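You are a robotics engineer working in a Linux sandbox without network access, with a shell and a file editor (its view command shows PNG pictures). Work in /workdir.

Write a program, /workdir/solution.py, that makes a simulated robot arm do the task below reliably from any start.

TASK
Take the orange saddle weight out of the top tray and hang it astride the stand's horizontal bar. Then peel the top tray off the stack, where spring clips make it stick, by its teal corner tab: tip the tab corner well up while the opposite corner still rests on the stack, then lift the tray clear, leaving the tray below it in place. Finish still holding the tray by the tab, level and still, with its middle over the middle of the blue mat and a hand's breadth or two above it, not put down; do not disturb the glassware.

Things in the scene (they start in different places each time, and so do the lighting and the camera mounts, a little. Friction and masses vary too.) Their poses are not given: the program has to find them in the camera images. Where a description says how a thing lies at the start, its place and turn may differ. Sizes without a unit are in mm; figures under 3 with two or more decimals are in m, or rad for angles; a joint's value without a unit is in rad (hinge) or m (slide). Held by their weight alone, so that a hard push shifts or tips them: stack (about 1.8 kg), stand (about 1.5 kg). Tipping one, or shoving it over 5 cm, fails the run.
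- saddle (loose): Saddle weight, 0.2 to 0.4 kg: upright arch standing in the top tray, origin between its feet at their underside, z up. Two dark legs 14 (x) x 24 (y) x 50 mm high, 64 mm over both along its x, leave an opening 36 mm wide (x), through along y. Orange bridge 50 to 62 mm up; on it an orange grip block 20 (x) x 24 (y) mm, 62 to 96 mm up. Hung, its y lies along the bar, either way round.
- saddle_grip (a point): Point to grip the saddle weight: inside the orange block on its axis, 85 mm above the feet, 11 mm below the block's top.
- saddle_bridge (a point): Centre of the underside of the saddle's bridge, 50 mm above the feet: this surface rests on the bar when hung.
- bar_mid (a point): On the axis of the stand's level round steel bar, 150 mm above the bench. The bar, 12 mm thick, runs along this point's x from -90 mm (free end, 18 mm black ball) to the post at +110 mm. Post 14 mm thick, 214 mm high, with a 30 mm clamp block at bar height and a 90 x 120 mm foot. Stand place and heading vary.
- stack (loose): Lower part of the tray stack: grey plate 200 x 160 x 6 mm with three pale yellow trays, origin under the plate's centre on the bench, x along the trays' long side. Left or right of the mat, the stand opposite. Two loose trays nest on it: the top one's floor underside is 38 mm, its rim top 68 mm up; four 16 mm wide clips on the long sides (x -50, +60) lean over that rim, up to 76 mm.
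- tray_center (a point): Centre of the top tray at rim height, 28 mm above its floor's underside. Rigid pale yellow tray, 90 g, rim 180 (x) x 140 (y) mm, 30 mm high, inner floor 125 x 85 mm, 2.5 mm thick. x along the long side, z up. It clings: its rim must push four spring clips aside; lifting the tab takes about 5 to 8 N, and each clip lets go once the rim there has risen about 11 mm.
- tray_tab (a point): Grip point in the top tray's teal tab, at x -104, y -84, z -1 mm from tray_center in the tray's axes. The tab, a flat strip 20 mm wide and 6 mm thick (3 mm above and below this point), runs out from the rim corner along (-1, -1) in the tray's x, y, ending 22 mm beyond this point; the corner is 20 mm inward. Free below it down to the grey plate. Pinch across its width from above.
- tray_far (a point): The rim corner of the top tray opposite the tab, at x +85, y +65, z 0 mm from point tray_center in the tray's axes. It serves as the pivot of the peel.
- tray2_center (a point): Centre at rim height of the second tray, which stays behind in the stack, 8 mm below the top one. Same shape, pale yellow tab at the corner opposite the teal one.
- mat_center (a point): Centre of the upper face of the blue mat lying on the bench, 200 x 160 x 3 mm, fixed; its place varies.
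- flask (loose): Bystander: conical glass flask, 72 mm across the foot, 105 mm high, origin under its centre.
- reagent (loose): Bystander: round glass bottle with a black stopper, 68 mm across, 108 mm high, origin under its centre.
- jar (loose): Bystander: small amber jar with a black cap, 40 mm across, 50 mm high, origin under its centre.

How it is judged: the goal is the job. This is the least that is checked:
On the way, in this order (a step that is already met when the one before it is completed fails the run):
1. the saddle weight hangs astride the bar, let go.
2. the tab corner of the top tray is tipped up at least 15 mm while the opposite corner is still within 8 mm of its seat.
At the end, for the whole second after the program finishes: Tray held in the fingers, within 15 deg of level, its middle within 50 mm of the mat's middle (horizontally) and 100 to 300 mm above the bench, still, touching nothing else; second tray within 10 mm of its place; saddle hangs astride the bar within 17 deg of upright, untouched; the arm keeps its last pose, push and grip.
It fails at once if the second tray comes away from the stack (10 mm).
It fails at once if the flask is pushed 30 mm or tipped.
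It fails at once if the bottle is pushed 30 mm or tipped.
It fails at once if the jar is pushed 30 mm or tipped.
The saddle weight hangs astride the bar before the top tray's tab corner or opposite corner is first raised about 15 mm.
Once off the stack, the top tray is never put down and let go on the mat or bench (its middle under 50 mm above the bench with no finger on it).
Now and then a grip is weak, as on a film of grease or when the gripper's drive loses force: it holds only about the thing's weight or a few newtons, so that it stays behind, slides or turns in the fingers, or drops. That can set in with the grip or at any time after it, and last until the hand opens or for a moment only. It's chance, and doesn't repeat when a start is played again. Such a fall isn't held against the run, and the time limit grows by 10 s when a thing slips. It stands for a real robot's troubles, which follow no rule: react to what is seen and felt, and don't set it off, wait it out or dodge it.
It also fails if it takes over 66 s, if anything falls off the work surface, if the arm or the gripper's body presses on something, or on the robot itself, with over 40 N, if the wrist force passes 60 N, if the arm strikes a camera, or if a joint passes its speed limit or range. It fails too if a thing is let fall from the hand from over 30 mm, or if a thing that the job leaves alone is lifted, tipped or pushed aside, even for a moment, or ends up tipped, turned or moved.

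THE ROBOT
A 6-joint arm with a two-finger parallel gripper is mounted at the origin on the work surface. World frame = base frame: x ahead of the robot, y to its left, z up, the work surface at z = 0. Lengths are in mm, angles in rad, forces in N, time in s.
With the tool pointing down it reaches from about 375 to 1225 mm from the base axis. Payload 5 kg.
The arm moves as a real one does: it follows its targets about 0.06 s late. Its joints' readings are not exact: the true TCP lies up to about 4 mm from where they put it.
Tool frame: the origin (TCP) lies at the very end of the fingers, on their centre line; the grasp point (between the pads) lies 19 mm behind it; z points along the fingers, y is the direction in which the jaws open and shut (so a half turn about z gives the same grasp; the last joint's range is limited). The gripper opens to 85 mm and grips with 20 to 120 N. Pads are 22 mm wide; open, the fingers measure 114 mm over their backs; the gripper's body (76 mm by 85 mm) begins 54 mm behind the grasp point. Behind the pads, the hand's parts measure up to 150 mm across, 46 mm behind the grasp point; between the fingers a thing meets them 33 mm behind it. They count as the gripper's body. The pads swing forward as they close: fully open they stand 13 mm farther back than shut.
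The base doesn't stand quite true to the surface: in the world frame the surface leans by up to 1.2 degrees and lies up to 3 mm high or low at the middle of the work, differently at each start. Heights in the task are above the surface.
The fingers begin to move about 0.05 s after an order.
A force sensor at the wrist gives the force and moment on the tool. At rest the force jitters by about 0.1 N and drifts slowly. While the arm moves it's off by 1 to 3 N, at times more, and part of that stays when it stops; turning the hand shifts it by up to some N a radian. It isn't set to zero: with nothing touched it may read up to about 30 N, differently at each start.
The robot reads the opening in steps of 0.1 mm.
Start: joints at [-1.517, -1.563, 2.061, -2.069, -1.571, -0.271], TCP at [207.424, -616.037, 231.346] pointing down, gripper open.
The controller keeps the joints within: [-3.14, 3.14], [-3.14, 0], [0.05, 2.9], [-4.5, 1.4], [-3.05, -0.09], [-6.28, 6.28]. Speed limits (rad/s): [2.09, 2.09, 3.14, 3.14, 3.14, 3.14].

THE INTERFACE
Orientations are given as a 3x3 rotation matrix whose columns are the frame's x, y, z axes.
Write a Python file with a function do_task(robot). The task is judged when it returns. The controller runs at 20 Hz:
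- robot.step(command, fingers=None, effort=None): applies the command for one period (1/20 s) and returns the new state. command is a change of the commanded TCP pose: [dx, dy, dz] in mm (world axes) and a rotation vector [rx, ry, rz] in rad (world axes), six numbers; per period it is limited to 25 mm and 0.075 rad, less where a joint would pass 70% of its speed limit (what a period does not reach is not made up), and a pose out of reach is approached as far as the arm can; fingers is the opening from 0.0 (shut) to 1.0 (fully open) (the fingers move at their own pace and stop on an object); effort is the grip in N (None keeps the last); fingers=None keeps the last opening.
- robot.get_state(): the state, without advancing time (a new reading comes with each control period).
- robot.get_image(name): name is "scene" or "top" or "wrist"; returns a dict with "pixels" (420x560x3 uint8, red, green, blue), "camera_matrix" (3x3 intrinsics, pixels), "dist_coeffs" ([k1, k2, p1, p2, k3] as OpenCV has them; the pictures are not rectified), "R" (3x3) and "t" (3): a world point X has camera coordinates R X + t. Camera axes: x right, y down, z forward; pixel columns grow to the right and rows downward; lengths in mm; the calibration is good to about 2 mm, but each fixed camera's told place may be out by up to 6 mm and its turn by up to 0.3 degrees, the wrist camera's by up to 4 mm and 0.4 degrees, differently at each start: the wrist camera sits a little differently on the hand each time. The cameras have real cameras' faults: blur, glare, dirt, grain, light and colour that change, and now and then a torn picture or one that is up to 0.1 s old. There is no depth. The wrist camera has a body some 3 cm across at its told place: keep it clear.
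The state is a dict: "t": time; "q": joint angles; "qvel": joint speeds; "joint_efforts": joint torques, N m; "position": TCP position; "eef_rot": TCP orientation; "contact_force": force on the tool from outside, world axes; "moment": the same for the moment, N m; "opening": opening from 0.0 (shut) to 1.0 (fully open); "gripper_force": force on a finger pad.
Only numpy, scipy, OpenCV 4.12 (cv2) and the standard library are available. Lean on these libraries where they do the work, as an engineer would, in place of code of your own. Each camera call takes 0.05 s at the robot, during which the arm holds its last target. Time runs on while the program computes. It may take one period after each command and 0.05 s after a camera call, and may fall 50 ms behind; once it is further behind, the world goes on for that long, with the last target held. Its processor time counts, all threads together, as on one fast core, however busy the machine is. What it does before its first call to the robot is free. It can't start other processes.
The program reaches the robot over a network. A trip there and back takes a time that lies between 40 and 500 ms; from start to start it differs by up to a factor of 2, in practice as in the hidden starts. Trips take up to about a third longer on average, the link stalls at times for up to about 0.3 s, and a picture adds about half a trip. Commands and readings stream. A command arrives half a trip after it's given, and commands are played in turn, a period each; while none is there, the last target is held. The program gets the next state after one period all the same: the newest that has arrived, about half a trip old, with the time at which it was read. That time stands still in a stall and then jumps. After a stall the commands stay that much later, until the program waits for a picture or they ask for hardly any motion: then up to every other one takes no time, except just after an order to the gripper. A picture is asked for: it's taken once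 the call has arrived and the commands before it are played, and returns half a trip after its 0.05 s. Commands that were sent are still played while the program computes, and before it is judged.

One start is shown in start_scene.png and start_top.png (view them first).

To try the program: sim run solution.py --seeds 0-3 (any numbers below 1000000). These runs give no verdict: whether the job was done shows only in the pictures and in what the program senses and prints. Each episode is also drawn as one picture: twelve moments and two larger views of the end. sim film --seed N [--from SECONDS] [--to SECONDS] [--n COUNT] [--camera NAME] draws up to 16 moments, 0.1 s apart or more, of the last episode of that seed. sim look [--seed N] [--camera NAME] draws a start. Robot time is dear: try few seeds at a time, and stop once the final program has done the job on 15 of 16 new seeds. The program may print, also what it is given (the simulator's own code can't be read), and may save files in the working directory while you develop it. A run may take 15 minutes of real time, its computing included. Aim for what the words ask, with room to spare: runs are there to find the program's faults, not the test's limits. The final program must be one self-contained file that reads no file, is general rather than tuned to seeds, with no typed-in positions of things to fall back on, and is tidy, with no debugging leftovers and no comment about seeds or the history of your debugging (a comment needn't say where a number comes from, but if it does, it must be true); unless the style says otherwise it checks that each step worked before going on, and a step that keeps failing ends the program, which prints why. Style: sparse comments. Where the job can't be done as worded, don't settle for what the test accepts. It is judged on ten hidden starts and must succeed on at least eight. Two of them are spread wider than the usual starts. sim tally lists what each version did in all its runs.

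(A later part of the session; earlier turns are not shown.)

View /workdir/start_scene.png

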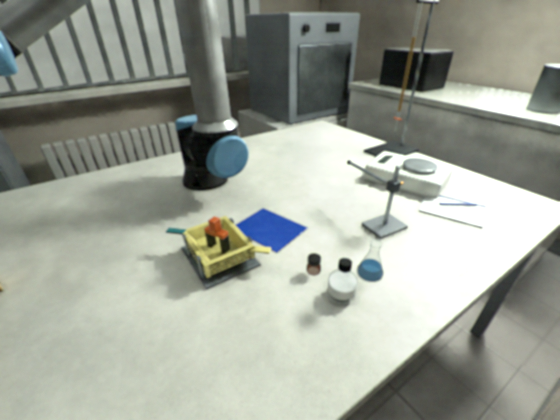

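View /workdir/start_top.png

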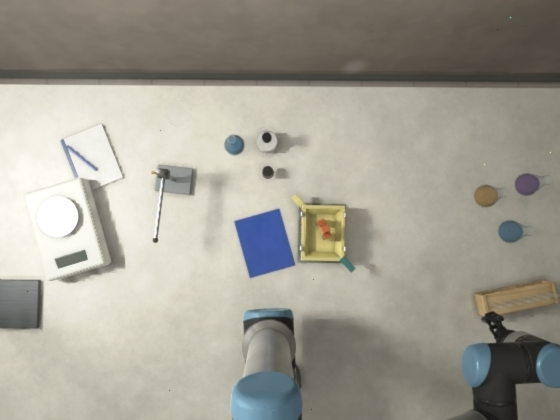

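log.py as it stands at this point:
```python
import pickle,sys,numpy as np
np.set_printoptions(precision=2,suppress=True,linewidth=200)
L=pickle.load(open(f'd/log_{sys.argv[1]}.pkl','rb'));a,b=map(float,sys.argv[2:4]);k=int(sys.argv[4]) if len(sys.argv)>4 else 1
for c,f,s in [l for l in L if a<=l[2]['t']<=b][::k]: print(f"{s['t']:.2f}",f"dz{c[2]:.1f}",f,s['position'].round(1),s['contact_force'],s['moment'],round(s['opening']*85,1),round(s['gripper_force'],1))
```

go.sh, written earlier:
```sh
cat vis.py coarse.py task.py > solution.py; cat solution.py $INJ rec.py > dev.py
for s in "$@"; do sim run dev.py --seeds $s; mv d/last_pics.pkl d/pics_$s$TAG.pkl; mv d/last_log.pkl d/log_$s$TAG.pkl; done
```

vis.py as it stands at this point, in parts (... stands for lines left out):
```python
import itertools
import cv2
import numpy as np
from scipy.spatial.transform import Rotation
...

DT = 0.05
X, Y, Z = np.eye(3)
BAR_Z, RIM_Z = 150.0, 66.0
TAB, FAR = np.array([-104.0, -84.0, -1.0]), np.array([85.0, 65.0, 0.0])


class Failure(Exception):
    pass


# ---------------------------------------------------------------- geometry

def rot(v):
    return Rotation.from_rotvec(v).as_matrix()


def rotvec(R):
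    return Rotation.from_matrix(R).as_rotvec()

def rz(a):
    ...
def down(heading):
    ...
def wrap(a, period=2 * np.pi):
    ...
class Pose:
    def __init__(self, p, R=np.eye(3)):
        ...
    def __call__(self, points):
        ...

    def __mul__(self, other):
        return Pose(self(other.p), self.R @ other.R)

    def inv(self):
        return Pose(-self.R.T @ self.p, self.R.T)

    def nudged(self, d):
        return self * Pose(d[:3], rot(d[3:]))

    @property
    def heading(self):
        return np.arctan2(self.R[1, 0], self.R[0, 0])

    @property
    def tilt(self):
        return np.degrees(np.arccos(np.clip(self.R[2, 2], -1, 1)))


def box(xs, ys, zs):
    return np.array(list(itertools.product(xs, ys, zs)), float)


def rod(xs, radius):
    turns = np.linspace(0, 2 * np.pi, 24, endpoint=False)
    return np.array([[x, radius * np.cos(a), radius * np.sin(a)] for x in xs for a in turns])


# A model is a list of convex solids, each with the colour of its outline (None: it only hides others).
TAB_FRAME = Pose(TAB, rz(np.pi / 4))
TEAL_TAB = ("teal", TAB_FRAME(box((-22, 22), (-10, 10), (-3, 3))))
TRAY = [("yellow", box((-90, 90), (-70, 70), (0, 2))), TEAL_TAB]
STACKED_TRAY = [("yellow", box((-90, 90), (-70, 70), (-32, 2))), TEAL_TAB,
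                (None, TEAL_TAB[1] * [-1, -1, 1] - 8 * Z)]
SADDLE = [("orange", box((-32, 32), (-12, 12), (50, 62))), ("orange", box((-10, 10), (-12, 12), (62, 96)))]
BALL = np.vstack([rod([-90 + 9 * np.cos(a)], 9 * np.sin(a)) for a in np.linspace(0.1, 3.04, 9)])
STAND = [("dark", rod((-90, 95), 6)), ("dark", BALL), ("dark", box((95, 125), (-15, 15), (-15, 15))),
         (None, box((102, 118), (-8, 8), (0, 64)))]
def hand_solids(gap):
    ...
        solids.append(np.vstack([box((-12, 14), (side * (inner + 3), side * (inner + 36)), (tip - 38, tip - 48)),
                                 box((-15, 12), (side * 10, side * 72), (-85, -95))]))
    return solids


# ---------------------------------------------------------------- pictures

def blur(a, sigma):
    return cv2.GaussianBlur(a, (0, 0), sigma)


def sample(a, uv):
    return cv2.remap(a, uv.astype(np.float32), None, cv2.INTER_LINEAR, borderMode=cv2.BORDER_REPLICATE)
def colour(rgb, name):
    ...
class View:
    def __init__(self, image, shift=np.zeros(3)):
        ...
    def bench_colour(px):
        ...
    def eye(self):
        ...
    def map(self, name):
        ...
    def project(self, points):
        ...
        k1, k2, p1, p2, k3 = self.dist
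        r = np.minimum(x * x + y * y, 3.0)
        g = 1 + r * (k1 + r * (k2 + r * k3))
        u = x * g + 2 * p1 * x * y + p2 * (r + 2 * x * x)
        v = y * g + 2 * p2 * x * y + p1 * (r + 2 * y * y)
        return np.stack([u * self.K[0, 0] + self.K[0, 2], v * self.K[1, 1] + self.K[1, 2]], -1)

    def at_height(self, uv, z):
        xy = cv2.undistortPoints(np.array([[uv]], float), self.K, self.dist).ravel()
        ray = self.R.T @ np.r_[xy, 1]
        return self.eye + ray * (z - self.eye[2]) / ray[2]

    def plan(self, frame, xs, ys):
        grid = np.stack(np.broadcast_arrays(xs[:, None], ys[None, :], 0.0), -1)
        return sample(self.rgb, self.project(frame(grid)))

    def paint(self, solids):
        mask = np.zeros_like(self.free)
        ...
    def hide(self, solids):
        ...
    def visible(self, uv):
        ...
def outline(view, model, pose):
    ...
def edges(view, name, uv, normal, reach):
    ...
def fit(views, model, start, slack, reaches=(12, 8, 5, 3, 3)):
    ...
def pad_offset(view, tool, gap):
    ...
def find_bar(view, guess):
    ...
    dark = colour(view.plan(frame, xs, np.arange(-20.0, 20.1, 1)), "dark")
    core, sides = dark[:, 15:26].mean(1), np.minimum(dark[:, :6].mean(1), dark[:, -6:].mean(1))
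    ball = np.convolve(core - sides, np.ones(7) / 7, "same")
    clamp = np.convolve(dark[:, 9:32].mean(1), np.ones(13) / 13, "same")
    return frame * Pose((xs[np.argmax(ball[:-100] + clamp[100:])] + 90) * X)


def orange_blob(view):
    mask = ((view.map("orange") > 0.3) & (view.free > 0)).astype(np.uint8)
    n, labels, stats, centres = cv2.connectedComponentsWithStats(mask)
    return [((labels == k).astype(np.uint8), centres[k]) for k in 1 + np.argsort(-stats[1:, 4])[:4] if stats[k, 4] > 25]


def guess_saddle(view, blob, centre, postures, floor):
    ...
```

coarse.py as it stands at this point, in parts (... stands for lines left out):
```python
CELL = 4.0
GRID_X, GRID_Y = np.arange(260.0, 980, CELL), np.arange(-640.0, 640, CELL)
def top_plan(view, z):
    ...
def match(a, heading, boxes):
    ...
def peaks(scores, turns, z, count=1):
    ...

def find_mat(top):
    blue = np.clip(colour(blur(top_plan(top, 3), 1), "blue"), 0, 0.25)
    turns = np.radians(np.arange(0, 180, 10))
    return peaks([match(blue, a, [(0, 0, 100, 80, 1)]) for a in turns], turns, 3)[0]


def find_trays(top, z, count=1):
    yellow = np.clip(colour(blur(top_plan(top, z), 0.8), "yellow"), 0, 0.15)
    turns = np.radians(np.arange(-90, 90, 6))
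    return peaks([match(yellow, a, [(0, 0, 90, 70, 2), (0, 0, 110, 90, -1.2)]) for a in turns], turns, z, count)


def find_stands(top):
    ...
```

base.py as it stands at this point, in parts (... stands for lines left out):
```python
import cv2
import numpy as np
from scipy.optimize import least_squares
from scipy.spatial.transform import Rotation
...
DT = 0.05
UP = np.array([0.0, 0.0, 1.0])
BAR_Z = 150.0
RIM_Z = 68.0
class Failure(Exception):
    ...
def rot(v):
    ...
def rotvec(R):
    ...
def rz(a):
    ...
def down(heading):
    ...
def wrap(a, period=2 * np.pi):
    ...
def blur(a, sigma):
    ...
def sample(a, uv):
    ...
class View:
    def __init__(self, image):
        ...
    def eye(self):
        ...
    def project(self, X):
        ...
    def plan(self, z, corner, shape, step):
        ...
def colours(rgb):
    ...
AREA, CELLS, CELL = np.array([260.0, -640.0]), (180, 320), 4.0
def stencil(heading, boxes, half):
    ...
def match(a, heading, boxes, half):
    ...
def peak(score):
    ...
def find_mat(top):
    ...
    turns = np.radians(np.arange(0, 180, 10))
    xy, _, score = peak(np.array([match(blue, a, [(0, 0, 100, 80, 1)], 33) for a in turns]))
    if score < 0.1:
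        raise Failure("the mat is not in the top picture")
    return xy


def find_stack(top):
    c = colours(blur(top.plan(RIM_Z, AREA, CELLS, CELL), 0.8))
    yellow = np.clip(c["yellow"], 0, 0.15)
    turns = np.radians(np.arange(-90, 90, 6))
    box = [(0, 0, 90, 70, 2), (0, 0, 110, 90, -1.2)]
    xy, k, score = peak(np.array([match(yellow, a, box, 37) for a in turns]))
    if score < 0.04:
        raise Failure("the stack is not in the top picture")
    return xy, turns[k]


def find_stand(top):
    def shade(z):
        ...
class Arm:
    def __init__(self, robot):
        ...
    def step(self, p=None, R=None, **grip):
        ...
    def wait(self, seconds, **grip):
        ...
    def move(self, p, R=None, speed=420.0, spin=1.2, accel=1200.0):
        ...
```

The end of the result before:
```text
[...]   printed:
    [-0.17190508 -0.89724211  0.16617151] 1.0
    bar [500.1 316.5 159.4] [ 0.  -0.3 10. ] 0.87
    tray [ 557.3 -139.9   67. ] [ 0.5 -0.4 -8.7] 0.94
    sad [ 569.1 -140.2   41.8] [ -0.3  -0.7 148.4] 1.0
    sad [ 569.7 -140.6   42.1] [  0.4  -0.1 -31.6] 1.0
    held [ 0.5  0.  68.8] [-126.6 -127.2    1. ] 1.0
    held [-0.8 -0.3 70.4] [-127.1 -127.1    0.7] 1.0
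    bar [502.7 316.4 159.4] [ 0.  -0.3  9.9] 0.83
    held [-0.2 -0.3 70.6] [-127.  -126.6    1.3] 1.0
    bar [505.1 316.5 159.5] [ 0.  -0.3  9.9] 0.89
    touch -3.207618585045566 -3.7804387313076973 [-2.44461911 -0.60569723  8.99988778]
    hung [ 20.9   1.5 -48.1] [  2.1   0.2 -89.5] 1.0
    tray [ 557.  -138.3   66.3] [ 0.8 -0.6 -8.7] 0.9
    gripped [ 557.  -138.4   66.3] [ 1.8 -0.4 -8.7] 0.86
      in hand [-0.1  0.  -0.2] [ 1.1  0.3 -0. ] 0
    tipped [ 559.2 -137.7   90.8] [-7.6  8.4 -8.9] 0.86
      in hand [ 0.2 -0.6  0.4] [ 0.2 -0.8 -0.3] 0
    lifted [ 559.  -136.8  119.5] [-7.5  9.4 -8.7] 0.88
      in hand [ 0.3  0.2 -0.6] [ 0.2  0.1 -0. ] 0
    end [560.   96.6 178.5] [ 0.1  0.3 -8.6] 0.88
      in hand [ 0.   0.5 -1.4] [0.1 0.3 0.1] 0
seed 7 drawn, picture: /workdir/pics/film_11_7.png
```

```bash
cd /workdir; python3 log.py 4 21.3 27 2; python3 - <<'E'
import pickle,cv2,numpy as np
o=[np.ascontiguousarray(im['pixels'][...,::-1]) for t,im,s in pickle.load(open('d/pics_4.pkl','rb'))][-6:]
cv2.imwrite('m.png',np.vstack([np.hstack(o[:3]),np.hstack(o[3:])]))
E
```

View /workdir/m.png

```text
21.34 dz-4.3 None [465.2 180.6  62.5] [-9.57 -0.72 -3.94] [ 0.    0.29 -0.1 ] 50.0 0.0
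21.44 dz0.0 None [464.9 180.8  53.1] [-9.42 -1.11 -4.9 ] [ 0.02  0.31 -0.09] 50.0 0.0
21.54 dz0.0 None [464.9 180.8  51.1] [-9.57 -1.1  -3.86] [ 0.01  0.28 -0.1 ] 50.0 0.0
21.63 dz0.0 0.0 [465.1 180.8  51.3] [-9.46 -1.07 -3.45] [ 0.01  0.27 -0.11] 50.0 0.0
21.74 dz0.0 None [465.2 180.8  51.4] [-9.46 -0.89 -3.56] [ 0.01  0.27 -0.09] 43.0 0.0
21.84 dz0.0 None [465.2 180.8  51.4] [-9.43 -0.91 -3.49] [ 0.01  0.26 -0.1 ] 28.1 0.0
21.94 dz0.0 None [465.3 180.8  51.6] [-10.58  -1.21   1.81] [-0.04  0.53 -0.12] 16.9 117.2
22.04 dz0.0 None [465.4 180.8  51.6] [-9.99 -1.04  0.77] [ 0.02  0.43 -0.07] 16.8 117.1
22.14 dz0.0 None [465.4 180.8  51.6] [-10.01  -1.02   0.8 ] [ 0.01  0.45 -0.07] 16.8 117.1
22.24 dz0.0 None [465.2 180.8  51.5] [-9.1  -0.91 -3.05] [ 0.02  0.2  -0.12] 19.7 7.7
22.45 dz0.1 None [465.2 180.8  51.5] [-9.23 -0.82 -3.05] [ 0.01  0.23 -0.12] 19.7 6.4
22.56 dz0.5 None [465.1 180.8  51.6] [-9.48 -1.03 -4.22] [-0.    0.25 -0.11] 19.7 6.3
22.65 dz0.9 None [465.  180.8  52.2] [-9.46 -0.97 -4.33] [-0.01  0.24 -0.12] 19.7 6.3
22.76 dz1.3 None [464.9 180.7  54. ] [-9.97 -1.13 -3.95] [ 0.02  0.22 -0.11] 19.7 6.3
22.85 dz1.4 None [464.8 180.7  56.2] [-9.95 -1.12 -4.58] [ 0.06  0.24 -0.1 ] 19.7 6.1
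22.96 dz1.4 None [464.7 180.6  59.3] [-9.15 -1.14 -4.54] [ 0.09  0.23 -0.1 ] 19.7 5.6
23.05 dz1.4 None [464.7 180.6  61.9] [-9.58 -0.84 -4.06] [ 0.09  0.2  -0.1 ] 19.7 5.3
23.16 dz1.4 None [464.6 180.5  65.1] [-9.57 -0.87 -4.34] [ 0.11  0.18 -0.11] 19.7 5.4
23.26 dz1.4 None [464.6 180.5  67.9] [-9.56 -1.01 -4.1 ] [ 0.13  0.15 -0.1 ] 19.6 6.3
23.36 dz1.4 None [464.6 180.5  70.8] [-9.37 -0.58 -4.29] [ 0.14  0.13 -0.11] 19.6 6.3
23.46 dz1.4 None [464.6 180.5  73.6] [-9.55 -1.11 -4.42] [ 0.15  0.11 -0.11] 19.5 6.3
23.56 dz1.4 None [464.7 180.6  76.5] [-9.38 -0.73 -4.74] [ 0.19  0.06 -0.12] 18.3 5.9
23.66 dz1.4 None [464.9 180.6  79.4] [-9.64 -1.35 -3.81] [ 0.15  0.04 -0.11] 2.4 0.0
23.76 dz1.4 None [465.  180.7  82.3] [-9.44 -1.23 -3.74] [ 0.16  0.03 -0.11] 0.0 0.0
23.86 dz1.4 None [465.1 180.8  85.1] [-9.16 -1.13 -3.87] [ 0.17 -0.01 -0.11] 0.0 0.0
23.96 dz1.4 None [465.3 180.9  88. ] [-9.3  -1.5  -4.17] [ 0.17 -0.04 -0.12] 0.0 0.0
24.06 dz1.4 None [465.5 181.   90.8] [-8.88 -0.89 -3.48] [ 0.19 -0.06 -0.11] 0.0 0.0
24.16 dz1.4 None [465.8 181.2  93.7] [-8.84 -1.03 -3.88] [ 0.21 -0.08 -0.12] 0.0 0.0
24.26 dz1.4 None [466.  181.3  96.5] [-9.35 -0.86 -4.27] [ 0.23 -0.1  -0.12] 0.0 0.0
24.36 dz1.3 None [466.3 181.5  99.4] [-9.07 -1.06 -4.28] [ 0.24 -0.13 -0.12] 0.0 0.0
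24.46 dz0.9 None [466.7 181.7 102.1] [-8.96 -0.96 -4.04] [ 0.25 -0.15 -0.13] 0.0 0.0
24.56 dz0.5 None [466.9 181.8 104.1] [-9.33 -0.58 -3.98] [ 0.27 -0.17 -0.11] 0.0 0.0
24.66 dz0.1 None [467.1 181.9 105.3] [-9.21 -0.71 -3.79] [ 0.27 -0.19 -0.13] 0.0 0.0
24.76 dz0.0 None [467.2 182.  105.7] [-8.98 -0.84 -3.72] [ 0.28 -0.18 -0.12] 0.0 0.0
24.86 dz0.0 None [467.1 182.  105.7] [-9.4  -1.11 -3.88] [ 0.27 -0.18 -0.12] 0.0 0.0
25.08 dz1.2 None [467.  181.9 105.9] [-9.43 -1.1  -4.66] [ 0.28 -0.18 -0.12] 0.0 0.0
25.18 dz1.2 None [467.  181.9 107.8] [-9.17 -0.98 -3.91] [ 0.27 -0.19 -0.12] 0.0 0.0
25.28 dz1.2 None [467.1 181.9 110.5] [-9.2  -0.61 -3.99] [ 0.28 -0.18 -0.12] 0.0 0.0
25.38 dz1.2 None [467.1 181.9 112.7] [-9.32 -1.07 -3.78] [ 0.27 -0.18 -0.12] 0.0 0.0
25.48 dz1.2 None [467.1 182.  115.1] [-9.58 -1.13 -4.23] [ 0.27 -0.18 -0.13] 0.0 0.0
25.58 dz1.2 None [467.1 182.  117.7] [-9.19 -1.02 -3.91] [ 0.27 -0.18 -0.12] 0.0 0.0
25.68 dz1.2 None [467.1 182.  120.1] [-9.24 -0.99 -4.03] [ 0.28 -0.19 -0.12] 0.0 0.0
25.78 dz1.2 None [467.1 181.9 122.5] [-9.49 -1.09 -3.81] [ 0.27 -0.18 -0.13] 0.0 0.0
25.88 dz1.2 None [467.1 181.9 124.9] [-9.15 -1.3  -3.85] [ 0.27 -0.18 -0.12] 0.0 0.0
25.98 dz1.2 None [467.1 181.9 127.1] [-9.53 -1.12 -3.75] [ 0.28 -0.19 -0.12] 0.0 0.0
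26.07 dz1.2 None [467.1 182.  129.5] [-9.42 -0.84 -4.13] [ 0.28 -0.18 -0.12] 0.0 0.0
26.18 dz1.2 None [467.1 182.  132.1] [-9.18 -1.08 -3.87] [ 0.27 -0.19 -0.12] 0.0 0.0
26.28 dz0.0 None [467.1 182.  134.5] [-9.36 -0.9  -4.23] [ 0.28 -0.19 -0.11] 0.0 0.0
26.38 dz0.0 None [467.2 182.  135.8] [-9.42 -0.93 -4.03] [ 0.28 -0.18 -0.12] 0.0 0.0
26.60 dz1.4 None [467.1 182.  135.7] [-9.43 -0.99 -4.12] [ 0.28 -0.19 -0.11] 0.0 0.0
26.70 dz6.9 None [466.8 181.9 137.5] [-8.98 -1.16 -5.48] [ 0.3  -0.19 -0.13] 0.0 0.0
26.80 dz6.9 None [466.8 181.9 147.9] [-8.71 -1.2  -4.21] [ 0.28 -0.19 -0.12] 0.0 0.0
26.90 dz6.9 None [467.1 182.  162.1] [-9.96 -0.85 -3.28] [ 0.27 -0.19 -0.12] 0.0 0.0
27.00 dz6.9 None [467.1 182.  176. ] [-8.99 -0.39 -3.65] [ 0.27 -0.19 -0.12] 0.0 0.0
```

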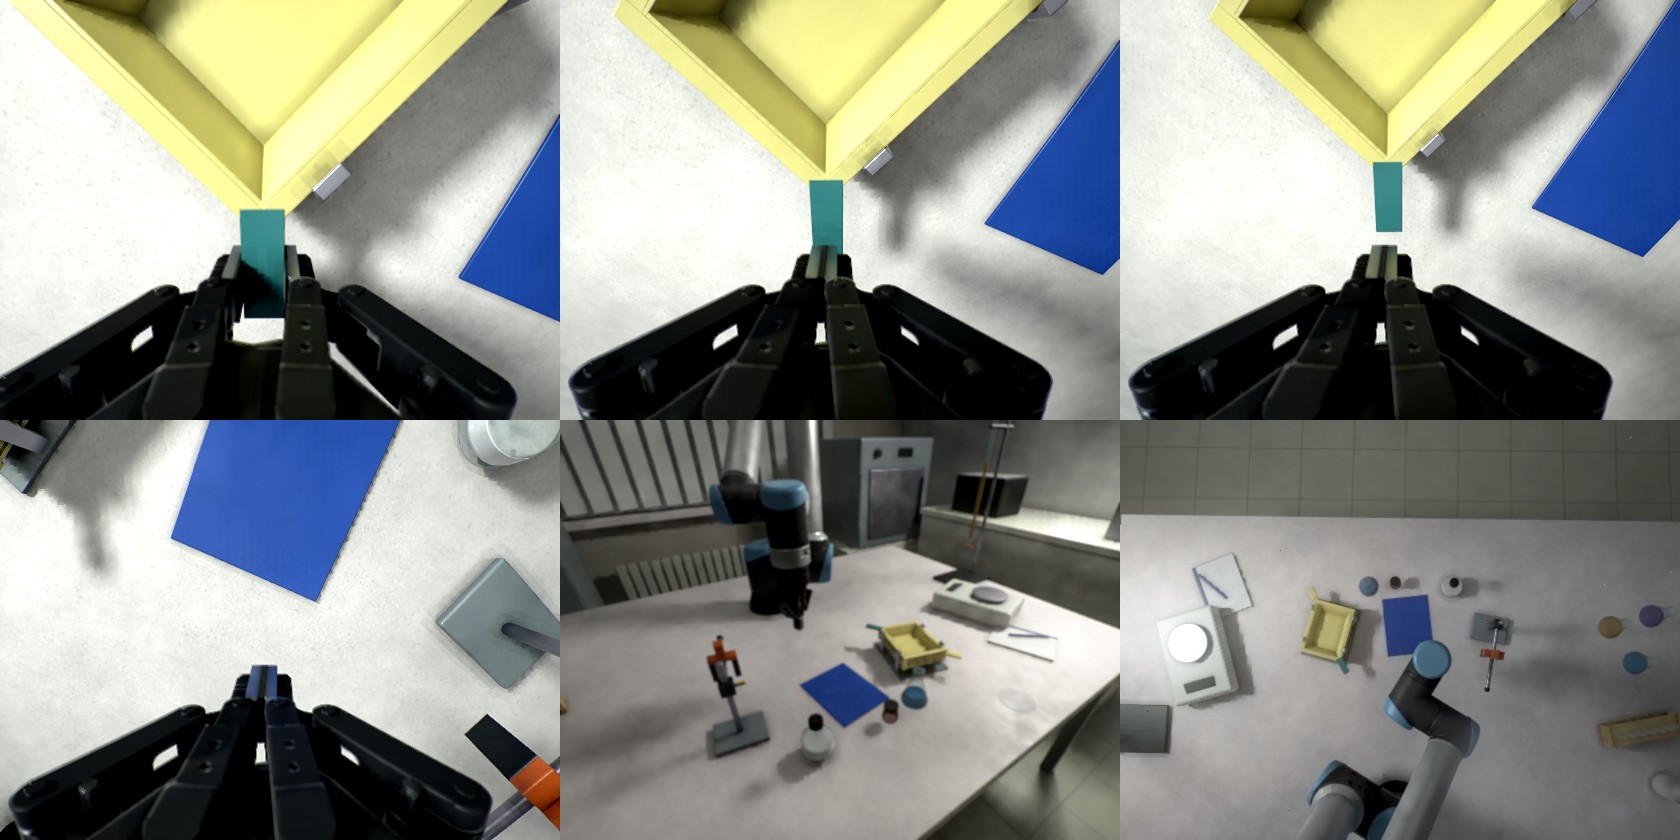

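```bash
cd /workdir; python3 - <<'E'
s=open('vis.py').read()
s='"""Hangs the saddle weight on the stand\'s bar, then peels the top tray off the stack and holds it over the mat."""\n'+s
s=s.replace('''class Failure(Exception):
    pass
''','''class Failure(Exception):
    """The job cannot go on."""


class Setback(Exception):
    """A step went wrong and may be tried again."""
''')
s=s.replace('''    def nudged(self, d):''','''    def moved(self, d):
        return Pose(self.p + d, self.R)

    def turned(self, v, about):
        return Pose(about + rot(v) @ (self.p - about), rot(v) @ self.R)

    def nudged(self, d):''')
s=s.replace('''def box(xs''','''def angle_between(a, b):
    return np.degrees(np.linalg.norm(rotvec(a.R.T @ b.R)))


def box(xs''')
s=s.replace('''TRAY = [("yellow", box((-90, 90), (-70, 70), (0, 2))), TEAL_TAB]''','''TRAY = [("yellow", box((-90, 90), (-70, 70), (0, 2))), TEAL_TAB,
        ("yellow", np.vstack([box((-80, 80), (-60, 60), (0,)), box((-64, 64), (-44, 44), (-28,))]))]''')
s=s.replace('''BALL =''','''SADDLE_BULK = box((-32, 32), (-12, 12), (0, 96))
BALL =''')
s=s.replace('''    def at_height(self, uv, z):
        xy = cv2.undistortPoints(np.array([[uv]], float), self.K, self.dist).ravel()
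        ray = self.R.T @ np.r_[xy, 1]
''','''    def ray(self, uv):
        xy = cv2.undistortPoints(np.array([[uv]], float), self.K, self.dist).ravel()
        return self.R.T @ np.r_[xy, 1] / np.hypot(1, np.linalg.norm(xy))

    def at_height(self, uv, z):
        ray = self.ray(uv)
''')
s=s.replace('''    def plan(self, frame''','''    def mask(self, name):
        return (self.map(name) > COLOUR_LEVELS[name]).astype(np.uint8) & self.free

    def blobs(self, name):
        """Centres of the patches of a colour, the most striking first."""
        _, labels, stats, centres = cv2.connectedComponentsWithStats(self.mask(name))
        strength = np.bincount(labels.ravel(), (self.map(name) - COLOUR_LEVELS[name]).ravel())
        return [centres[k] for k in np.argsort(-strength)[:5] if k and stats[k, cv2.CC_STAT_AREA] > 40]

    def plan(self, frame''')
s=s.replace('''def blur(a, sigma)''','''COLOUR_LEVELS = {"orange": 0.27, "teal": 0.2, "yellow": 0.1}


def blur(a, sigma)''')
s=s[:s.index('def orange_blob')]+'''def triangulate(views, pixels):
    across = [np.eye(3) - np.outer(v.ray(uv), v.ray(uv)) for v, uv in zip(views, pixels)]
    return np.linalg.solve(sum(across), sum(a @ v.eye for a, v in zip(across, views)))


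def recognise(views, model, name, anchor, point, turns, slack, tries):
    """Fits a model whose anchor lies at a known point, starting from the turns that cover its colours best."""
    names = {n for n, _ in model if n}
    masks = [{n: v.mask(n) for n in names} for v in views]

    def cover(pose):
        score = 0.0
        for view, mask in zip(views, masks):
            for n in names:
                drawn = view.paint([pose(s) for c, s in model if c == n]) & view.free
                area = drawn | mask[n] if n == name else drawn
                score += cv2.countNonZero(drawn & mask[n]) / (cv2.countNonZero(area) + 1)
        return score

    starts = sorted((Pose(point - R @ anchor, R) for R in turns), key=cover, reverse=True)[:tries]
    centred = [(n, s - anchor) for n, s in model]
    fits = [fit(views, centred, s * Pose(anchor), slack, (20, 12, 8, 5, 3, 3)) for s in starts]
    pose, share = max(fits, key=lambda f: f[1])
    return pose * Pose(-anchor), share


def headings(step, span=360):
    return [rz(a) for a in np.radians(np.arange(0, span, step))]


SADDLE_MIDDLE = np.array([0.0, 0.0, 68.0])
SADDLE_TURNS = headings(15, 180) + [R @ rot(axis * np.radians(a)) for R in headings(20)
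                                    for axis in (X, Y) for a in (30, 60, 90)]
TRAY_TURNS = [R @ rot(np.radians(a) * np.array([-0.7, 0.7, 0])) for R in headings(12) for a in (-15, 0, 15)]
'''
open('vis.py','w').write(s)
c=open('coarse.py').read()
c=c.replace('''def find_trays(top, z, count=1):
    yellow = np.clip(colour(blur(top_plan(top, z), 0.8)''','''def find_stack(top):
    yellow = np.clip(colour(blur(top_plan(top, RIM_Z), 0.8)''').replace("for a in turns], turns, z, count)","for a in turns], turns, RIM_Z)[0]")
open('coarse.py','w').write(c)
E
cat > task.py <<'E'


# ---------------------------------------------------------------- the arm

class Arm:
    def __init__(self, robot):
        self.robot = robot
        self.state = robot.get_state()
        self.pose = self.measured
        self.effort = 0.0
        self.camera_shift = np.zeros(3)
        self.calibrate_camera()

    @property
    def measured(self):
        return Pose(self.state["position"], self.state["eef_rot"])

    @property
    def gap(self):
        return 85 * self.state["opening"]

    @property
    def force(self):
        return np.array(self.state["contact_force"], float)

    def empty(self):
        return self.gap < 10

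    def weak(self):
        return self.empty() or self.state["gripper_force"] < 0.3 * self.effort

    def step(self, pose=None, **grip):
        pose = pose or self.pose
        self.state = self.robot.step(np.r_[pose.p - self.pose.p, rotvec(pose.R @ self.pose.R.T)], **grip)
        self.pose = pose

    def wait(self, seconds):
        forces = []
        for _ in range(round(seconds / DT)):
            self.step()
            forces.append(self.force)
        return np.mean(forces[-3:], axis=0)

    def follow(self, path, distance, angle, speed=420.0, spin=1.1, accel=1200.0, stop=None):
        """Plays path(0..1) with a trapezoid of speed. Brakes and returns False once stop() holds."""
        length = max(distance, angle * speed / spin, 1e-3)
        ramp = min(max(speed / accel, 0.15), np.sqrt(length / accel))
        n = int(np.ceil((length / min(speed, accel * ramp) + ramp) / DT))
        t = (np.arange(n) + 0.5) * DT
        strides = np.minimum(np.minimum(t, n * DT - t) / ramp, 1)
        strides /= strides.sum()
        for s, stride in zip(np.cumsum(strides), strides):
            self.step(path(s))
            if stop and stop():
                for part in (0.7, 1.1, 1.25) if stride * length > 6 else ():
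                    self.step(path(min(s + part * stride, 1)))
                return False
        return True

    def move(self, goal, about=np.zeros(3), **how):
        """Takes the tool point `about` along a straight line."""
        start = self.pose
        d, w = goal(about) - start(about), rotvec(goal.R @ start.R.T)
        distance = np.linalg.norm(d) + np.linalg.norm(w) * np.linalg.norm(about)
        return self.follow(lambda s: start.turned(s * w, start(about)).moved(s * d), distance, np.linalg.norm(w), **how)

    def shift(self, d, **how):
        return self.move(self.pose.moved(d), **how)

    def rise(self, z, **how):
        return self.pose.p[2] >= z or self.shift((z - self.pose.p[2]) * Z, **how)

    def swing(self, goal):
        """Moves on an arc round the base."""
        start = self.pose
        a, b = (np.array([np.hypot(*q.p[:2]), np.arctan2(q.p[1], q.p[0]), q.p[2]]) for q in (start, goal))
        w = rotvec(goal.R @ start.R.T)

        def path(s):
            r, bearing, z = a + s * (b - a)
            return Pose([r * np.cos(bearing), r * np.sin(bearing), z], rot(s * w) @ start.R)

        self.follow(path, np.linalg.norm((b - a) * [1, max(a[0], b[0]), 1]), np.linalg.norm(w), speed=450.0)

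    def reach_in(self, goal, speed):
        rest = self.force
        blocked = lambda: np.linalg.norm(self.force - rest) > 10
        near = goal * Pose(-10 * Z)
        if not (self.move(near, speed=120.0, stop=blocked) and self.move(goal, speed=speed, stop=blocked)):
            self.shift(-30 * self.pose.R[:, 2], speed=120.0)
            raise Setback("the fingers met an obstacle")

    def touch_down(self, depth):
        """Creeps down until the load is borne from below."""
        rest = self.wait(0.3)[2]
        floor, last = self.pose.p[2] - depth, None
        while self.pose.p[2] > floor and not self.empty():
            if self.force[2] - rest > 1.2:
                if self.wait(0.15)[2] - rest > 1.0:
                    self.step(self.pose.moved(0.3 * Z))
                    return True
            fresh, last = self.state["t"] != last, self.state["t"]
            self.step(self.pose.moved(-0.25 * Z * fresh))
        return False

    def open(self, gap, wait=True):
        self.step(fingers=gap / 85, effort=40.0)
        for _ in range(30 if wait else 0):
            self.step()
            if abs(self.gap - gap) < 3:
                break

    def close(self, effort):
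        self.wait(0.1)
        self.effort = effort
        self.step(fingers=0.0, effort=effort)
        seen = []
        for _ in range(40):
            self.step()
            seen.append((self.state["t"], self.gap))
            before = [gap for t, gap in seen if t < self.state["t"] - 0.12]
            if before and self.gap < 32 and before[-1] - self.gap < 0.4:
                break
        return not self.weak() and self.gap < 28

    def calibrate_camera(self):
        views = [View(self.robot.get_image("wrist")) for _ in range(3)]
        self.mount = self.pose.inv() * Pose(views[0].eye, views[0].R.T)
        offsets = [offset for offset, share in (pad_offset(v, self.pose, self.gap) for v in views) if share > 0.55]
        if offsets:
            self.camera_shift = -np.median(offsets, axis=0)

    def look(self, settle=0.25):
        if settle:
            self.wait(settle)
        image = self.robot.get_image("wrist")
        self.state = self.robot.get_state()
        if np.linalg.norm(self.measured.p - self.pose.p) > 3 or angle_between(self.measured, self.pose) > 1.5:
            # The controller may have cut a command short.
            self.wait(0.4)
            image = self.robot.get_image("wrist")
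            self.state = self.robot.get_state()
            self.pose = self.measured
        R = np.array(image["R"], float)
        tool = Pose(-R.T @ np.array(image["t"], float), R.T) * self.mount.inv()
        view = View(image, tool.R @ self.camera_shift)
        view.tool = tool
        view.hide([tool(s) for s in hand_solids(self.gap)])
        return view


# ---------------------------------------------------------------- the job

ATTEMPTS = 4
HANG_X = 20.0
BRIDGE = 50 * Z
PEEL_ANGLE = np.radians(13)
HOLD_HEIGHT = 165.0


class Job:
    def __init__(self, robot):
        self.robot = robot
        self.arm = Arm(robot)
        self.mat = self.bar = self.seat = None

    def run(self):
        self.survey()
        self.hang_saddle()
        self.take_tray()

    def say(self, text):
        print(f"{self.arm.state['t']:5.1f} s  {text}")

    @property
    def safe_z(self):
        return (self.bar.p[2] if self.bar else BAR_Z) + 100

    def bench_z(self, p):
        d = (self.bar.p - self.seat.p)[:2]
        f = np.clip((p - self.seat.p)[:2] @ d / (d @ d), 0, 1)
        return (1 - f) * (self.seat.p[2] - RIM_Z) + f * (self.bar.p[2] - BAR_Z)

    def travel(self, goal):
        """Takes the empty hand to a pose, passing above the stand."""
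        if np.linalg.norm((goal.p - self.arm.pose.p)[:2]) > 120:
            self.arm.rise(self.safe_z)
            self.arm.swing(goal.moved(max(self.safe_z - goal.p[2], 0) * Z))
        self.arm.move(goal)

    def measure(self, model, guess, slack, what, reaches=(12, 8, 5, 3, 3), need=0.5):
        for settle in (0.25, 0.1, 0.1):
            pose, share = fit([self.arm.look(settle)], model, guess, slack, reaches)
            if share >= need:
                return pose
        raise Setback(f"{what} is not seen where it should be")

    def in_hand(self, model, expected, slack, pivot, droops, slides):
        """The held thing's pose in the tool frame, also if it has turned or slid in the fingers."""
        centred = [(n, s - pivot) for n, s in model]
        for settle in (0.2, 0.1, 0.1):
            view = self.arm.look(settle)
            if self.arm.empty():
                raise Setback("it has slipped out of the fingers")

            def attempt(start):
                pose, share = fit([view], centred, view.tool * start * Pose(pivot), slack)
                return view.tool.inv() * pose * Pose(-pivot), share

            held, share = attempt(expected)
            if share < 0.75:
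                starts = [expected.turned(-np.radians(a) * Y, expected(pivot)).moved(d * Z)
                          for a in droops for d in slides]
                other = max(map(attempt, starts), key=lambda f: f[1])
                if other[1] > share + 0.1:
                    held, share = other
            if share > 0.45:
                return held, view
        raise Setback("the thing in the fingers cannot be made out")

    def search(self, near, model, name, anchor, turns, what):
        """Finds a thing that has fallen, in whatever way it lies."""
        arm = self.arm
        for dx in (-40, -170, 90):
            spot = np.r_[near[:2] + [dx, 0], self.safe_z + 60]
            spot[:2] *= max(1, 400 / np.hypot(*spot[:2]))
            arm.rise(self.safe_z)
            arm.swing(Pose(spot, down(0)))
            wide = arm.look()
            for blob in wide.blobs(name)[:2]:
                point, views, pixels = wide.at_height(blob, 50), [wide], [blob]
                for side in (50, -50):
                    spot = np.r_[point[:2] + [-40, side], self.safe_z]
                    spot[:2] *= max(1, 380 / np.hypot(*spot[:2]))
                    arm.move(Pose(spot, down(0)))
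                    view = arm.look()
                    sight = view.project(np.array([wide.at_height(blob, z) for z in range(0, 200, 10)]))
                    matches = [uv for uv in view.blobs(name) if np.linalg.norm(sight - uv, axis=1).min() < 25]
                    if not matches:
                        break
                    views.append(view)
                    pixels.append(matches[0])
                    point = triangulate(views, pixels)
                else:
                    point = triangulate(views[1:], pixels[1:])
                    pose, share = recognise(views[1:], model, name, anchor, point, turns, [8] * 3 + [0.3] * 3, 8)
                    if share > (0.65 if model is SADDLE else 0.4):
                        return pose
        raise Failure(f"{what} cannot be found")

    # ------------------------------------------------------------ finding things

    def survey(self):
        for _ in range(ATTEMPTS):
            top = View(self.robot.get_image("top"))
            (self.mat, blue), (self.seat, yellow) = find_mat(top), find_stack(top)
            if blue > 0.1 and yellow > 0.03:
                break
        else:
            raise Failure("the mat and the stack are not both in the top picture")
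        self.arm.rise(self.safe_z + 30)
        for guess in find_stands(top):
            for _ in range(2):
                self.arm.swing(Pose(guess([-20, 45, 140]), down(guess.heading)))
                first = self.arm.look()
                guess = find_bar(first, guess)
                self.arm.move(Pose(guess([-20, -45, 140]), down(guess.heading)))
                bar, share = fit([first, self.arm.look()], STAND, guess, [10, 5, 6, 1e-3, 0.012, 0.05], (6, 4, 3, 3))
                if share > 0.45 and abs(bar.p[2] - BAR_Z) < 20:
                    self.bar = bar
                    return
        raise Failure("the stand's bar cannot be found")

    def inspect_stack(self):
        for turn in (45, 20, 70):
            self.travel(Pose(self.seat([-20, -20, 135]), down(self.seat.heading + np.radians(turn))))
            view = self.arm.look()
            seats = [self.seat, self.seat * Pose([0, 0, 0], rz(np.pi))]
            fits = [fit([view], STACKED_TRAY, s, [20, 20, 6, 0.012, 0.012, 0.2], (25, 15, 8, 5, 3, 3)) for s in seats]
            teal = [sample(view.map("teal"), view.project(s(TAB))[None, None]).item() for s, _ in fits]
            seat, share = fits[int(teal[1] > max(teal[0], COLOUR_LEVELS["teal"]))]
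            if share < 0.55:
                continue
            self.seat = seat
            for blob in view.blobs("orange"):
                point = view.at_height(blob, seat.p[2] - 25.5 + SADDLE_MIDDLE[2])
                if np.linalg.norm((point - seat.p)[:2]) < 90:
                    saddle, share = recognise([view], SADDLE, "orange", SADDLE_MIDDLE, point, headings(12, 180),
                                              [10, 10, 1.5, 0.012, 0.012, 0.3], 2)
                    if share > 0.6:
                        return saddle
        raise Failure("the top tray with the saddle in it cannot be made out")

    # ------------------------------------------------------------ the saddle

    def hang_saddle(self):
        saddle, near = self.inspect_stack(), None
        for _ in range(ATTEMPTS):
            try:
                saddle = saddle or self.find_saddle(near)
                if not self.hangs(saddle):
                    if saddle.tilt > 25:
                        saddle = self.stand_up(saddle)
                    saddle = self.put_on_bar(self.pick_saddle(saddle))
                if self.hangs(saddle):
                    self.say(f"the saddle hangs on the bar, {saddle.tilt:.1f} deg from upright")
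                    return
                self.say("the saddle hangs badly")
            except Setback as trouble:
                self.say(f"saddle: {trouble}")
                near = self.arm.pose.p
                saddle = self.let_saddle_go()
        raise Failure("the saddle could not be hung on the bar")

    def hangs(self, saddle):
        x, y, z = self.bar.inv()(saddle(BRIDGE))
        return -75 < x < 85 and abs(y) < 12 and abs(z - 6) < 9 and saddle.tilt < 10

    def find_saddle(self, near):
        return self.search(near, SADDLE, "orange", SADDLE_MIDDLE, SADDLE_TURNS, "the saddle")

    def let_saddle_go(self):
        """Frees the hand, setting the saddle down first if need be. Returns its pose if it stands in the tray."""
        arm = self.arm
        if 10 < arm.gap < 30 and self.rest is not None:
            if np.linalg.norm((self.rest.p - arm.pose.p)[:2]) > 30:
                arm.rise(self.safe_z, speed=150.0)
                arm.move(self.rest.moved((arm.pose.p[2] - self.rest.p[2]) * Z))
            start = arm.force
            borne = lambda: arm.force[2] - start[2] > 7
            arm.move(self.rest.moved(min(25, arm.pose.p[2] - self.rest.p[2]) * Z), speed=200.0)
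            arm.move(self.rest.moved(2 * Z), speed=15.0, stop=borne)
        arm.open(50)
        if self.rest is None or np.linalg.norm((self.rest.p - arm.pose.p)[:2]) > 30 or self.rest.R[2, 2] > -0.98:
            return None
        arm.move(self.rest * Pose(-60 * Z))
        try:
            saddle = self.measure(SADDLE, self.rest * self.SADDLE_GRIP.inv(), [10, 10, 1.5, 0.02, 0.02, 0.3],
                                  "the saddle", (20, 12, 8, 5, 3, 3), 0.8)
        except Setback:
            return None
        return saddle

    SADDLE_GRIP = Pose(68 * Z, down(np.pi / 2))
    rest = None

    def saddle_in_hand(self, held):
        return self.in_hand(SADDLE, held, [2, 4, 6, 0.1, 0.02, 0.02], 80 * Z, (-30, 0, 30), (0, 10, 20))

    def pick_saddle(self, saddle):
        arm = self.arm
        self.rest = None
        if (saddle * self.SADDLE_GRIP).R[:, 0] @ rz(arm.pose.heading / 2)[:, 0] < 0:
            saddle = saddle * Pose([0, 0, 0], rz(np.pi))
        arm.open(50, wait=False)
        self.travel(saddle * self.SADDLE_GRIP * Pose(-52 * Z))
        saddle = self.measure(SADDLE, saddle, [5, 5, 1, 0.01, 0.01, 0.1], "the saddle")
        grasp = saddle * self.SADDLE_GRIP
        arm.reach_in(grasp, 60.0)
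        self.rest = grasp
        if not (arm.close(100.0) and arm.move(grasp * Pose(-20 * Z), speed=100.0, stop=arm.weak)):
            raise Setback("the grip is weak")
        expected = self.SADDLE_GRIP.inv()
        held, _ = self.saddle_in_hand(expected)
        if arm.weak() or np.linalg.norm(held(BRIDGE) - expected(BRIDGE)) > 6:
            raise Setback("it slides in the fingers")
        return held

    def put_on_bar(self, held):
        arm = self.arm

        def over_bar(clearance):
            turned = angle_between(held, self.SADDLE_GRIP.inv()) > 6
            R = rz(self.bar.heading - np.pi / 2) @ held.R.T if turned else down(self.bar.heading)
            return Pose(self.bar([HANG_X, 0, 6 + clearance]) - R @ held(BRIDGE), R)

        above = over_bar(72)
        if not arm.rise(above.p[2], stop=arm.weak):
            raise Setback("the grip is weak")
        if not arm.move(above, stop=arm.empty):
            raise Setback("it has dropped")
        for clearance in (12, 3):
            held, view = self.saddle_in_hand(held)
            view.hide([(view.tool * held)(SADDLE_BULK)])
            bar, share = fit([view], STAND, self.bar, [1, 5, 0.3, 1e-3, 0.003, 0.01], (5, 3, 3))
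            if share > 0.4:
                self.bar = bar
            if not arm.move(over_bar(clearance), speed=120.0, stop=arm.empty):
                raise Setback("it has dropped")
        if not arm.touch_down(12) and not arm.empty() and not arm.weak():
            raise Setback("the bar is not felt under it")
        saddle = arm.pose * held
        self.rest = None
        arm.open(50)
        arm.shift(65 * Z, speed=200.0)
        return self.measure(SADDLE, saddle, [5, 5, 3, 0.05, 0.2, 0.1], "the hung saddle", need=0.6)

    def stand_up(self, saddle):
        """Grips a fallen saddle aslant and sets it upright in the top tray."""
        arm = self.arm
        self.rest = None
        if saddle.tilt > 120:
            raise Failure("the saddle lies upside down")
        below = -saddle.R[2]
        jaw, side = (X, Y) if abs(below[0]) < abs(below[1]) else (Y, X)
        side = side * np.sign(below @ side)
        slant = max(np.arctan2(below @ side, -below[2]) - np.radians(38), 0)
        along = np.sin(slant) * side - np.cos(slant) * Z
        grips = [Pose((68 + 10 * np.sin(slant)) * Z + side * np.sin(slant), np.c_[np.cross(y, along), y, along])
                 for y in (jaw, -jaw)]
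        grip = min(grips, key=lambda g: angle_between(saddle * g, Pose([0, 0, 0], down(0))))
        arm.open(48, wait=False)
        back = saddle * grip * Pose(-55 * Z)
        arm.move(back.moved((self.safe_z - back.p[2]) * Z))
        arm.move(back)
        saddle = self.measure(SADDLE, saddle, [2, 2, 2, 0.03, 0.03, 0.03], "the fallen saddle")
        arm.reach_in(saddle * grip, 20.0)
        self.rest = saddle * grip
        if not (arm.close(120.0) and arm.shift(25 * Z, speed=80.0, stop=arm.weak)):
            raise Setback("the grip is weak")
        outward = self.seat.p * [1, 1, 0] / np.hypot(*self.seat.p[:2])
        spots = [Pose(self.seat(-25.5 * Z), R) for R in headings(15)]
        spot = min((s for s in spots if (s * grip).R[:, 2] @ outward < 0.15),
                   key=lambda s: angle_between(s * grip, arm.pose))
        goal = spot * grip
        if not (arm.rise(self.safe_z - 20, stop=arm.empty)
                and arm.move(goal.moved((self.safe_z - 20 - goal.p[2]) * Z), stop=arm.empty)):
            raise Setback("it has dropped")
        self.rest = goal
        arm.move(goal.moved(6 * Z), speed=250.0)
        arm.touch_down(12)
        self.rest = None
        arm.open(50)
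        arm.move(arm.pose * Pose(-50 * Z))
        arm.move(Pose(spot([0, 0, 140]), down(arm.pose.heading)))
        return self.measure(SADDLE, spot, [10, 10, 1.5, 0.012, 0.012, 0.2], "the saddle", (20, 12, 8, 5, 3, 3), 0.7)

    # ------------------------------------------------------------ the tray

    def take_tray(self):
        tray, near = self.seat, None
        for _ in range(ATTEMPTS):
            try:
                tray = tray or self.search(near, TRAY, "teal", TAB, TRAY_TURNS, "the tray")
                tray = self.grip_tab(tray)
                self.carry(self.peel(tray))
                return
            except Setback as trouble:
                self.say(f"tray: {trouble}")
                if 10 < self.arm.gap < 30:
                    self.lay_back()
                near = self.arm.pose(100 * X)
                self.arm.open(50)
                tray = self.tray_below()
        raise Failure("the tray could not be brought over the mat")

    def seated(self, tray):
        return np.linalg.norm(tray.p - self.seat.p) < 4 and angle_between(tray, self.seat) < 2.5

    def tray_below(self):
        """The tray's pose if it is still on the stack under the hand."""
        tab = self.seat * TAB_FRAME
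        if np.linalg.norm((self.arm.pose.p - tab.p)[:2]) > 60:
            return None
        self.arm.move(tab * Pose(100 * Z, down(0)))
        try:
            return self.measure(TRAY, self.seat, [8, 8, 8, 0.08, 0.08, 0.08], "the tray", (20, 12, 8, 5, 3, 3), 0.6)
        except Setback:
            return None

    def grip_tab(self, tray):
        arm = self.arm
        if tray.tilt > 40:
            raise Failure("the tray lies too steeply to be gripped")
        arm.open(50, wait=False)
        self.travel(tray * TAB_FRAME * Pose(45 * Z, down(0)))
        if self.seated(tray):
            tray = self.measure(STACKED_TRAY, tray, [5, 5, 1, 0.005, 0.005, 0.05], "the tab")
        else:
            tray = self.measure(TRAY, tray, [5, 5, 2, 0.02, 0.02, 0.05], "the tab", need=0.4)
        tab = tray * TAB_FRAME
        headroom = tab.p[2] - self.bench_z(tab.p)
        arm.reach_in(tab * Pose(-np.clip(headroom - 11, 5, 17) * Z, down(0)), 60.0 if headroom > 45 else 20.0)
        self.origin, self.held = tray, arm.pose.inv() * tray
        if not arm.close(120.0):
            raise Setback("the grip is weak")
        return tray

    def tray_in_hand(self):
        """Measures the tray in the fingers; returns by how much it has turned (deg) and slid (mm) there."""
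        before = self.held
        self.held, _ = self.in_hand(TRAY, before, [2, 2, 4, 0.1, 0.1, 0.03], TAB, range(0, 91, 10), (0, 9))
        return angle_between(before, self.held), np.linalg.norm(before(TAB) - self.held(TAB))

    def peel(self, tray):
        arm = self.arm
        start = arm.pose
        strained = lambda rest=arm.force: arm.weak() or np.linalg.norm(arm.force - rest) > 25
        if np.linalg.norm(tray(FAR) - self.seat(FAR)) < 8:
            pivot = tray(FAR)
            angle = PEEL_ANGLE - np.radians(tray.tilt if tray.tilt > 2.5 else 0)
            turn = -max(angle, 0.02) * start.R[:, 1]
            if not arm.follow(lambda s: start.turned(s * turn, pivot), 240 * abs(angle), abs(angle),
                              speed=35.0, stop=strained):
                raise Setback("the grip gave way while tipping")
            turned, slid = self.tray_in_hand()
            tipped = arm.pose * self.held
            rise = tipped(TAB)[2] - self.seat(TAB)[2]
            if turned > 7 or slid > 6 or rise < 25:
                raise Setback("the tab slid in the fingers while tipping")
            self.say(f"tab corner up {rise:.0f} mm, opposite corner {tipped(FAR)[2] - pivot[2]:+.0f} mm")
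        if not (arm.shift(18 * Z, speed=35.0, stop=strained) and arm.shift(27 * Z, speed=120.0, stop=strained)):
            raise Setback("the grip gave way while lifting")
        turned, slid = self.tray_in_hand()
        if turned > 7 or slid > 6 or arm.weak():
            raise Setback("it turned in the fingers while lifting")
        return arm.pose * self.held

    def stand_clearance(self, tray):
        """Distance, seen from above, of the tray and the hand from the stand and the hung saddle."""
        stand = np.array([[x, 0, 0] for x in range(-100, 130, 15)] + [[HANG_X, -35, 0], [HANG_X, 35, 0], [110, 45, 0]])
        local = Pose(tray.p, rz(tray.heading)).inv()(self.bar(stand))[:, :2]
        from_rim = np.linalg.norm(np.maximum(abs(local) - [90, 70], 0), axis=1)
        from_hand = np.linalg.norm(local - TAB[:2], axis=1) - 70
        return min(from_rim.min(), from_hand.min())

    def holding_pose(self, tray):
        """Level over the mat, turned to stay within reach and clear of the stand, or else raised above it."""
        floor = self.bench_z(self.mat.p)
        goals = [Pose([*self.mat.p[:2], floor + HOLD_HEIGHT], rz(tray.heading + a))
                 for a in np.radians(sorted(range(-90, 91, 10), key=abs))]
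        goals = [g for g in goals if np.hypot(*g(TAB)[:2]) > 385] or goals
        for goal in goals:
            turn = wrap(goal.heading - tray.heading)
            way = [Pose(tray.p + s * (goal.p - tray.p), rz(tray.heading + s * turn)) for s in np.linspace(0, 1, 8)]
            if min(map(self.stand_clearance, way)) > 25:
                return goal
        return goals[0].moved((self.bar.p[2] + 112 - goals[0].p[2]) * Z)

    def carry(self, tray):
        arm = self.arm
        goal = self.holding_pose(tray)
        for _ in range(ATTEMPTS):
            tray = arm.pose * self.held
            level = Pose([*tray.p[:2], max(goal.p[2], tray.p[2])], rz(tray.heading))
            for pose in (level, goal):
                if not arm.move(pose * self.held.inv(), about=self.held.p, speed=330.0, spin=0.8, accel=900.0,
                                stop=arm.weak):
                    raise Setback("the grip gave way while carrying")
            self.tray_in_hand()
            tray = arm.pose * self.held
            if arm.weak():
                raise Setback("the grip is weak")
            if tray.tilt < 6 and np.linalg.norm(tray.p - goal.p) < 15:
                self.say(f"holding the tray {tray.p[2] - self.bench_z(tray.p):.0f} mm above the mat, "
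                         f"{tray.tilt:.1f} deg from level")
                return
            if self.held.R[2, 2] > -np.cos(np.radians(55)):
                break
            self.say(f"the tray has drooped {tray.tilt:.0f} deg; levelling it")
        raise Setback("it keeps turning in the fingers")

    def lay_back(self):
        """Returns a badly held tray to the stack, for it must not be let go anywhere else."""
        arm = self.arm
        try:
            self.tray_in_hand()
        except Setback:
            if arm.empty():
                return
        tray = arm.pose * self.held
        tab, grip = self.seat * TAB_FRAME, self.held(TAB)
        hand = lambda p: Pose(p - down(tab.heading) @ grip, down(tab.heading))
        reach = self.seat(FAR) - tab.p
        if np.linalg.norm((tray(FAR) - self.seat(FAR))[:2]) > 45 or tray(FAR)[2] < self.seat.p[2] - 25:
            pivot = self.seat(FAR) - 0.05 * reach
            axis = np.cross(Z, reach) / np.linalg.norm(reach)
            arc = lambda a: hand(pivot - rot(a * axis) @ reach)
            steep, flat = np.radians(72), np.radians(8)
            if not (arm.rise(arc(steep).p[2] + 50, speed=150.0, accel=400.0, stop=arm.empty)
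                    and arm.move(arc(steep).moved(50 * Z), speed=250.0, accel=500.0, stop=arm.empty)
                    and arm.move(arc(steep), speed=100.0, stop=arm.empty)
                    and arm.follow(lambda s: arc(steep + s * (flat - steep)), 270, 0, speed=150.0, stop=arm.empty)):
                return
        rest = arm.force
        low = tab.p + np.clip(tray(TAB)[2] - tab.p[2], 0, 14) * Z
        arm.move(hand(low), about=grip, speed=50.0, stop=lambda: arm.empty() or np.linalg.norm(arm.force - rest) > 8)


def do_task(robot):
    try:
        Job(robot).run()
    except Failure as reason:
        print(f"Stopped: {reason}.")
E
cat >> rec.py <<'E'
_fit = fit
def fit(views, model, start, slack, *a):
    p, s = _fit(views, model, start, slack, *a)
    if VERB: print('      fit', model[0][0], len(views), np.round(p.p, 1), np.round(np.degrees(rotvec(p.R)), 1), round(s, 2))
    return p, s
VERB = globals().get('VERB', True)
E
bash go.sh 31 8
```

```text
seed 31: ran (18.94 s, 0.48 s of it while the program computed)
  peaks (forces smoothed over 0.04 s; joint_speed as a share of its limit): {'wrist_N': 7.26, 'joint_speed': 0.32}
  printed:
          fit dark 1 [ 205.1 -618.9  230.4] [ 146.2 -105.     0. ] 1.0
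          fit dark 1 [ 205.1 -618.9  230.5] [ 146.2 -105.     0. ] 1.0
          fit dark 1 [ 205.1 -618.9  230.4] [ 146.2 -105.     0. ] 1.0
          fit dark 2 [530.7 128.6 149.3] [-0.  -0.4 -6.3] 0.35
          fit dark 2 [529.1 130.6 155.3] [ 0.   0.4 -7.2] 0.34
          fit dark 2 [529.3 584.7 116.8] [-0.   0.  17.2] 0.45
          fit dark 2 [608.2 595.2 132.1] [ 0.  -0.1 16.4] 0.34
          fit dark 2 [586.5 662.9 146.4] [-0.   0.  54.1] 0.19
          fit dark 2 [609.5 600.9 144.5] [-0.   0.  57.2] 0.12
    Stopped: the stand's bar cannot be found.
seed 31 drawn, picture: /workdir/pics/film_12_31.png
1 run
seed 8: ran (28.51 s, 0.46 s of it while the program computed)
  peaks (forces smoothed over 0.04 s; joint_speed as a share of its limit): {'wrist_N': 10.55, 'joint_speed': 0.41}
  printed:
          fit dark 1 [ 208.2 -614.9  231.4] [ 146.2 -105.     0. ] 1.0
          fit dark 1 [ 208.2 -614.9  231.4] [ 146.2 -105.     0. ] 1.0
          fit dark 1 [ 208.2 -614.9  231.4] [ 146.2 -105.     0. ] 1.0
          fit dark 2 [ 591.3 -322.2  147.6] [-0.  -0.1 -3.3] 0.67
          fit yellow 1 [544.8 230.4  66.9] [ 0.2 -0.1 10.3] 0.95
          fit yellow 1 [544.8 230.4  66.9] [  -0.    -0.  -169.7] 0.78
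          fit orange 1 [548.6 232.5 109.5] [-0.1 -0.  43.6] 1.0
          fit orange 1 [548.6 232.5 109.5] [-0.1 -0.  43.6] 1.0
          fit orange 1 [548.8 233.4  42.2] [  -0.    -0.5 -136.1] 0.99
          fit orange 1 [549.  233.8 141.4] [  -0.9    1.  -136.4] 1.0
          fit orange 1 [ 611.  -323.3  253.7] [ -0.8   0.3 -93.7] 0.97
          fit dark 1 [ 590.9 -322.2  147.6] [-0.  -0.1 -3.4] 0.7
          fit orange 1 [ 610.9 -323.   195.1] [ -0.5  -0.3 -93.6] 1.0
          fit dark 1 [ 590.9 -322.2  147.6] [ 0.  -0.1 -3.6] 0.58
          fit orange 1 [ 611.6 -324.5  106. ] [ -0.1  -1.2 -93.8] 0.99
     17.1 s  the saddle hangs on the bar, 1.0 deg from upright
          fit yellow 1 [544.5 231.4  66.7] [ 0.3 -0.2 10.3] 0.92
          fit yellow 1 [459.8 134.  117.5] [-10.6   6.3  10.3] 0.92
     23.7 s  tab corner up 52 mm, opposite corner +1 mm
          fit yellow 1 [459.3 133.7 162. ] [-10.5   8.5  10.2] 0.89
          fit yellow 1 [475.  -95.9 163.7] [-0.1  0.8  9.4] 0.92
     27.2 s  holding the tray 164 mm above the mat, 0.7 deg from level
seed 8 drawn, picture: /workdir/pics/film_13_8.png
1 run
```

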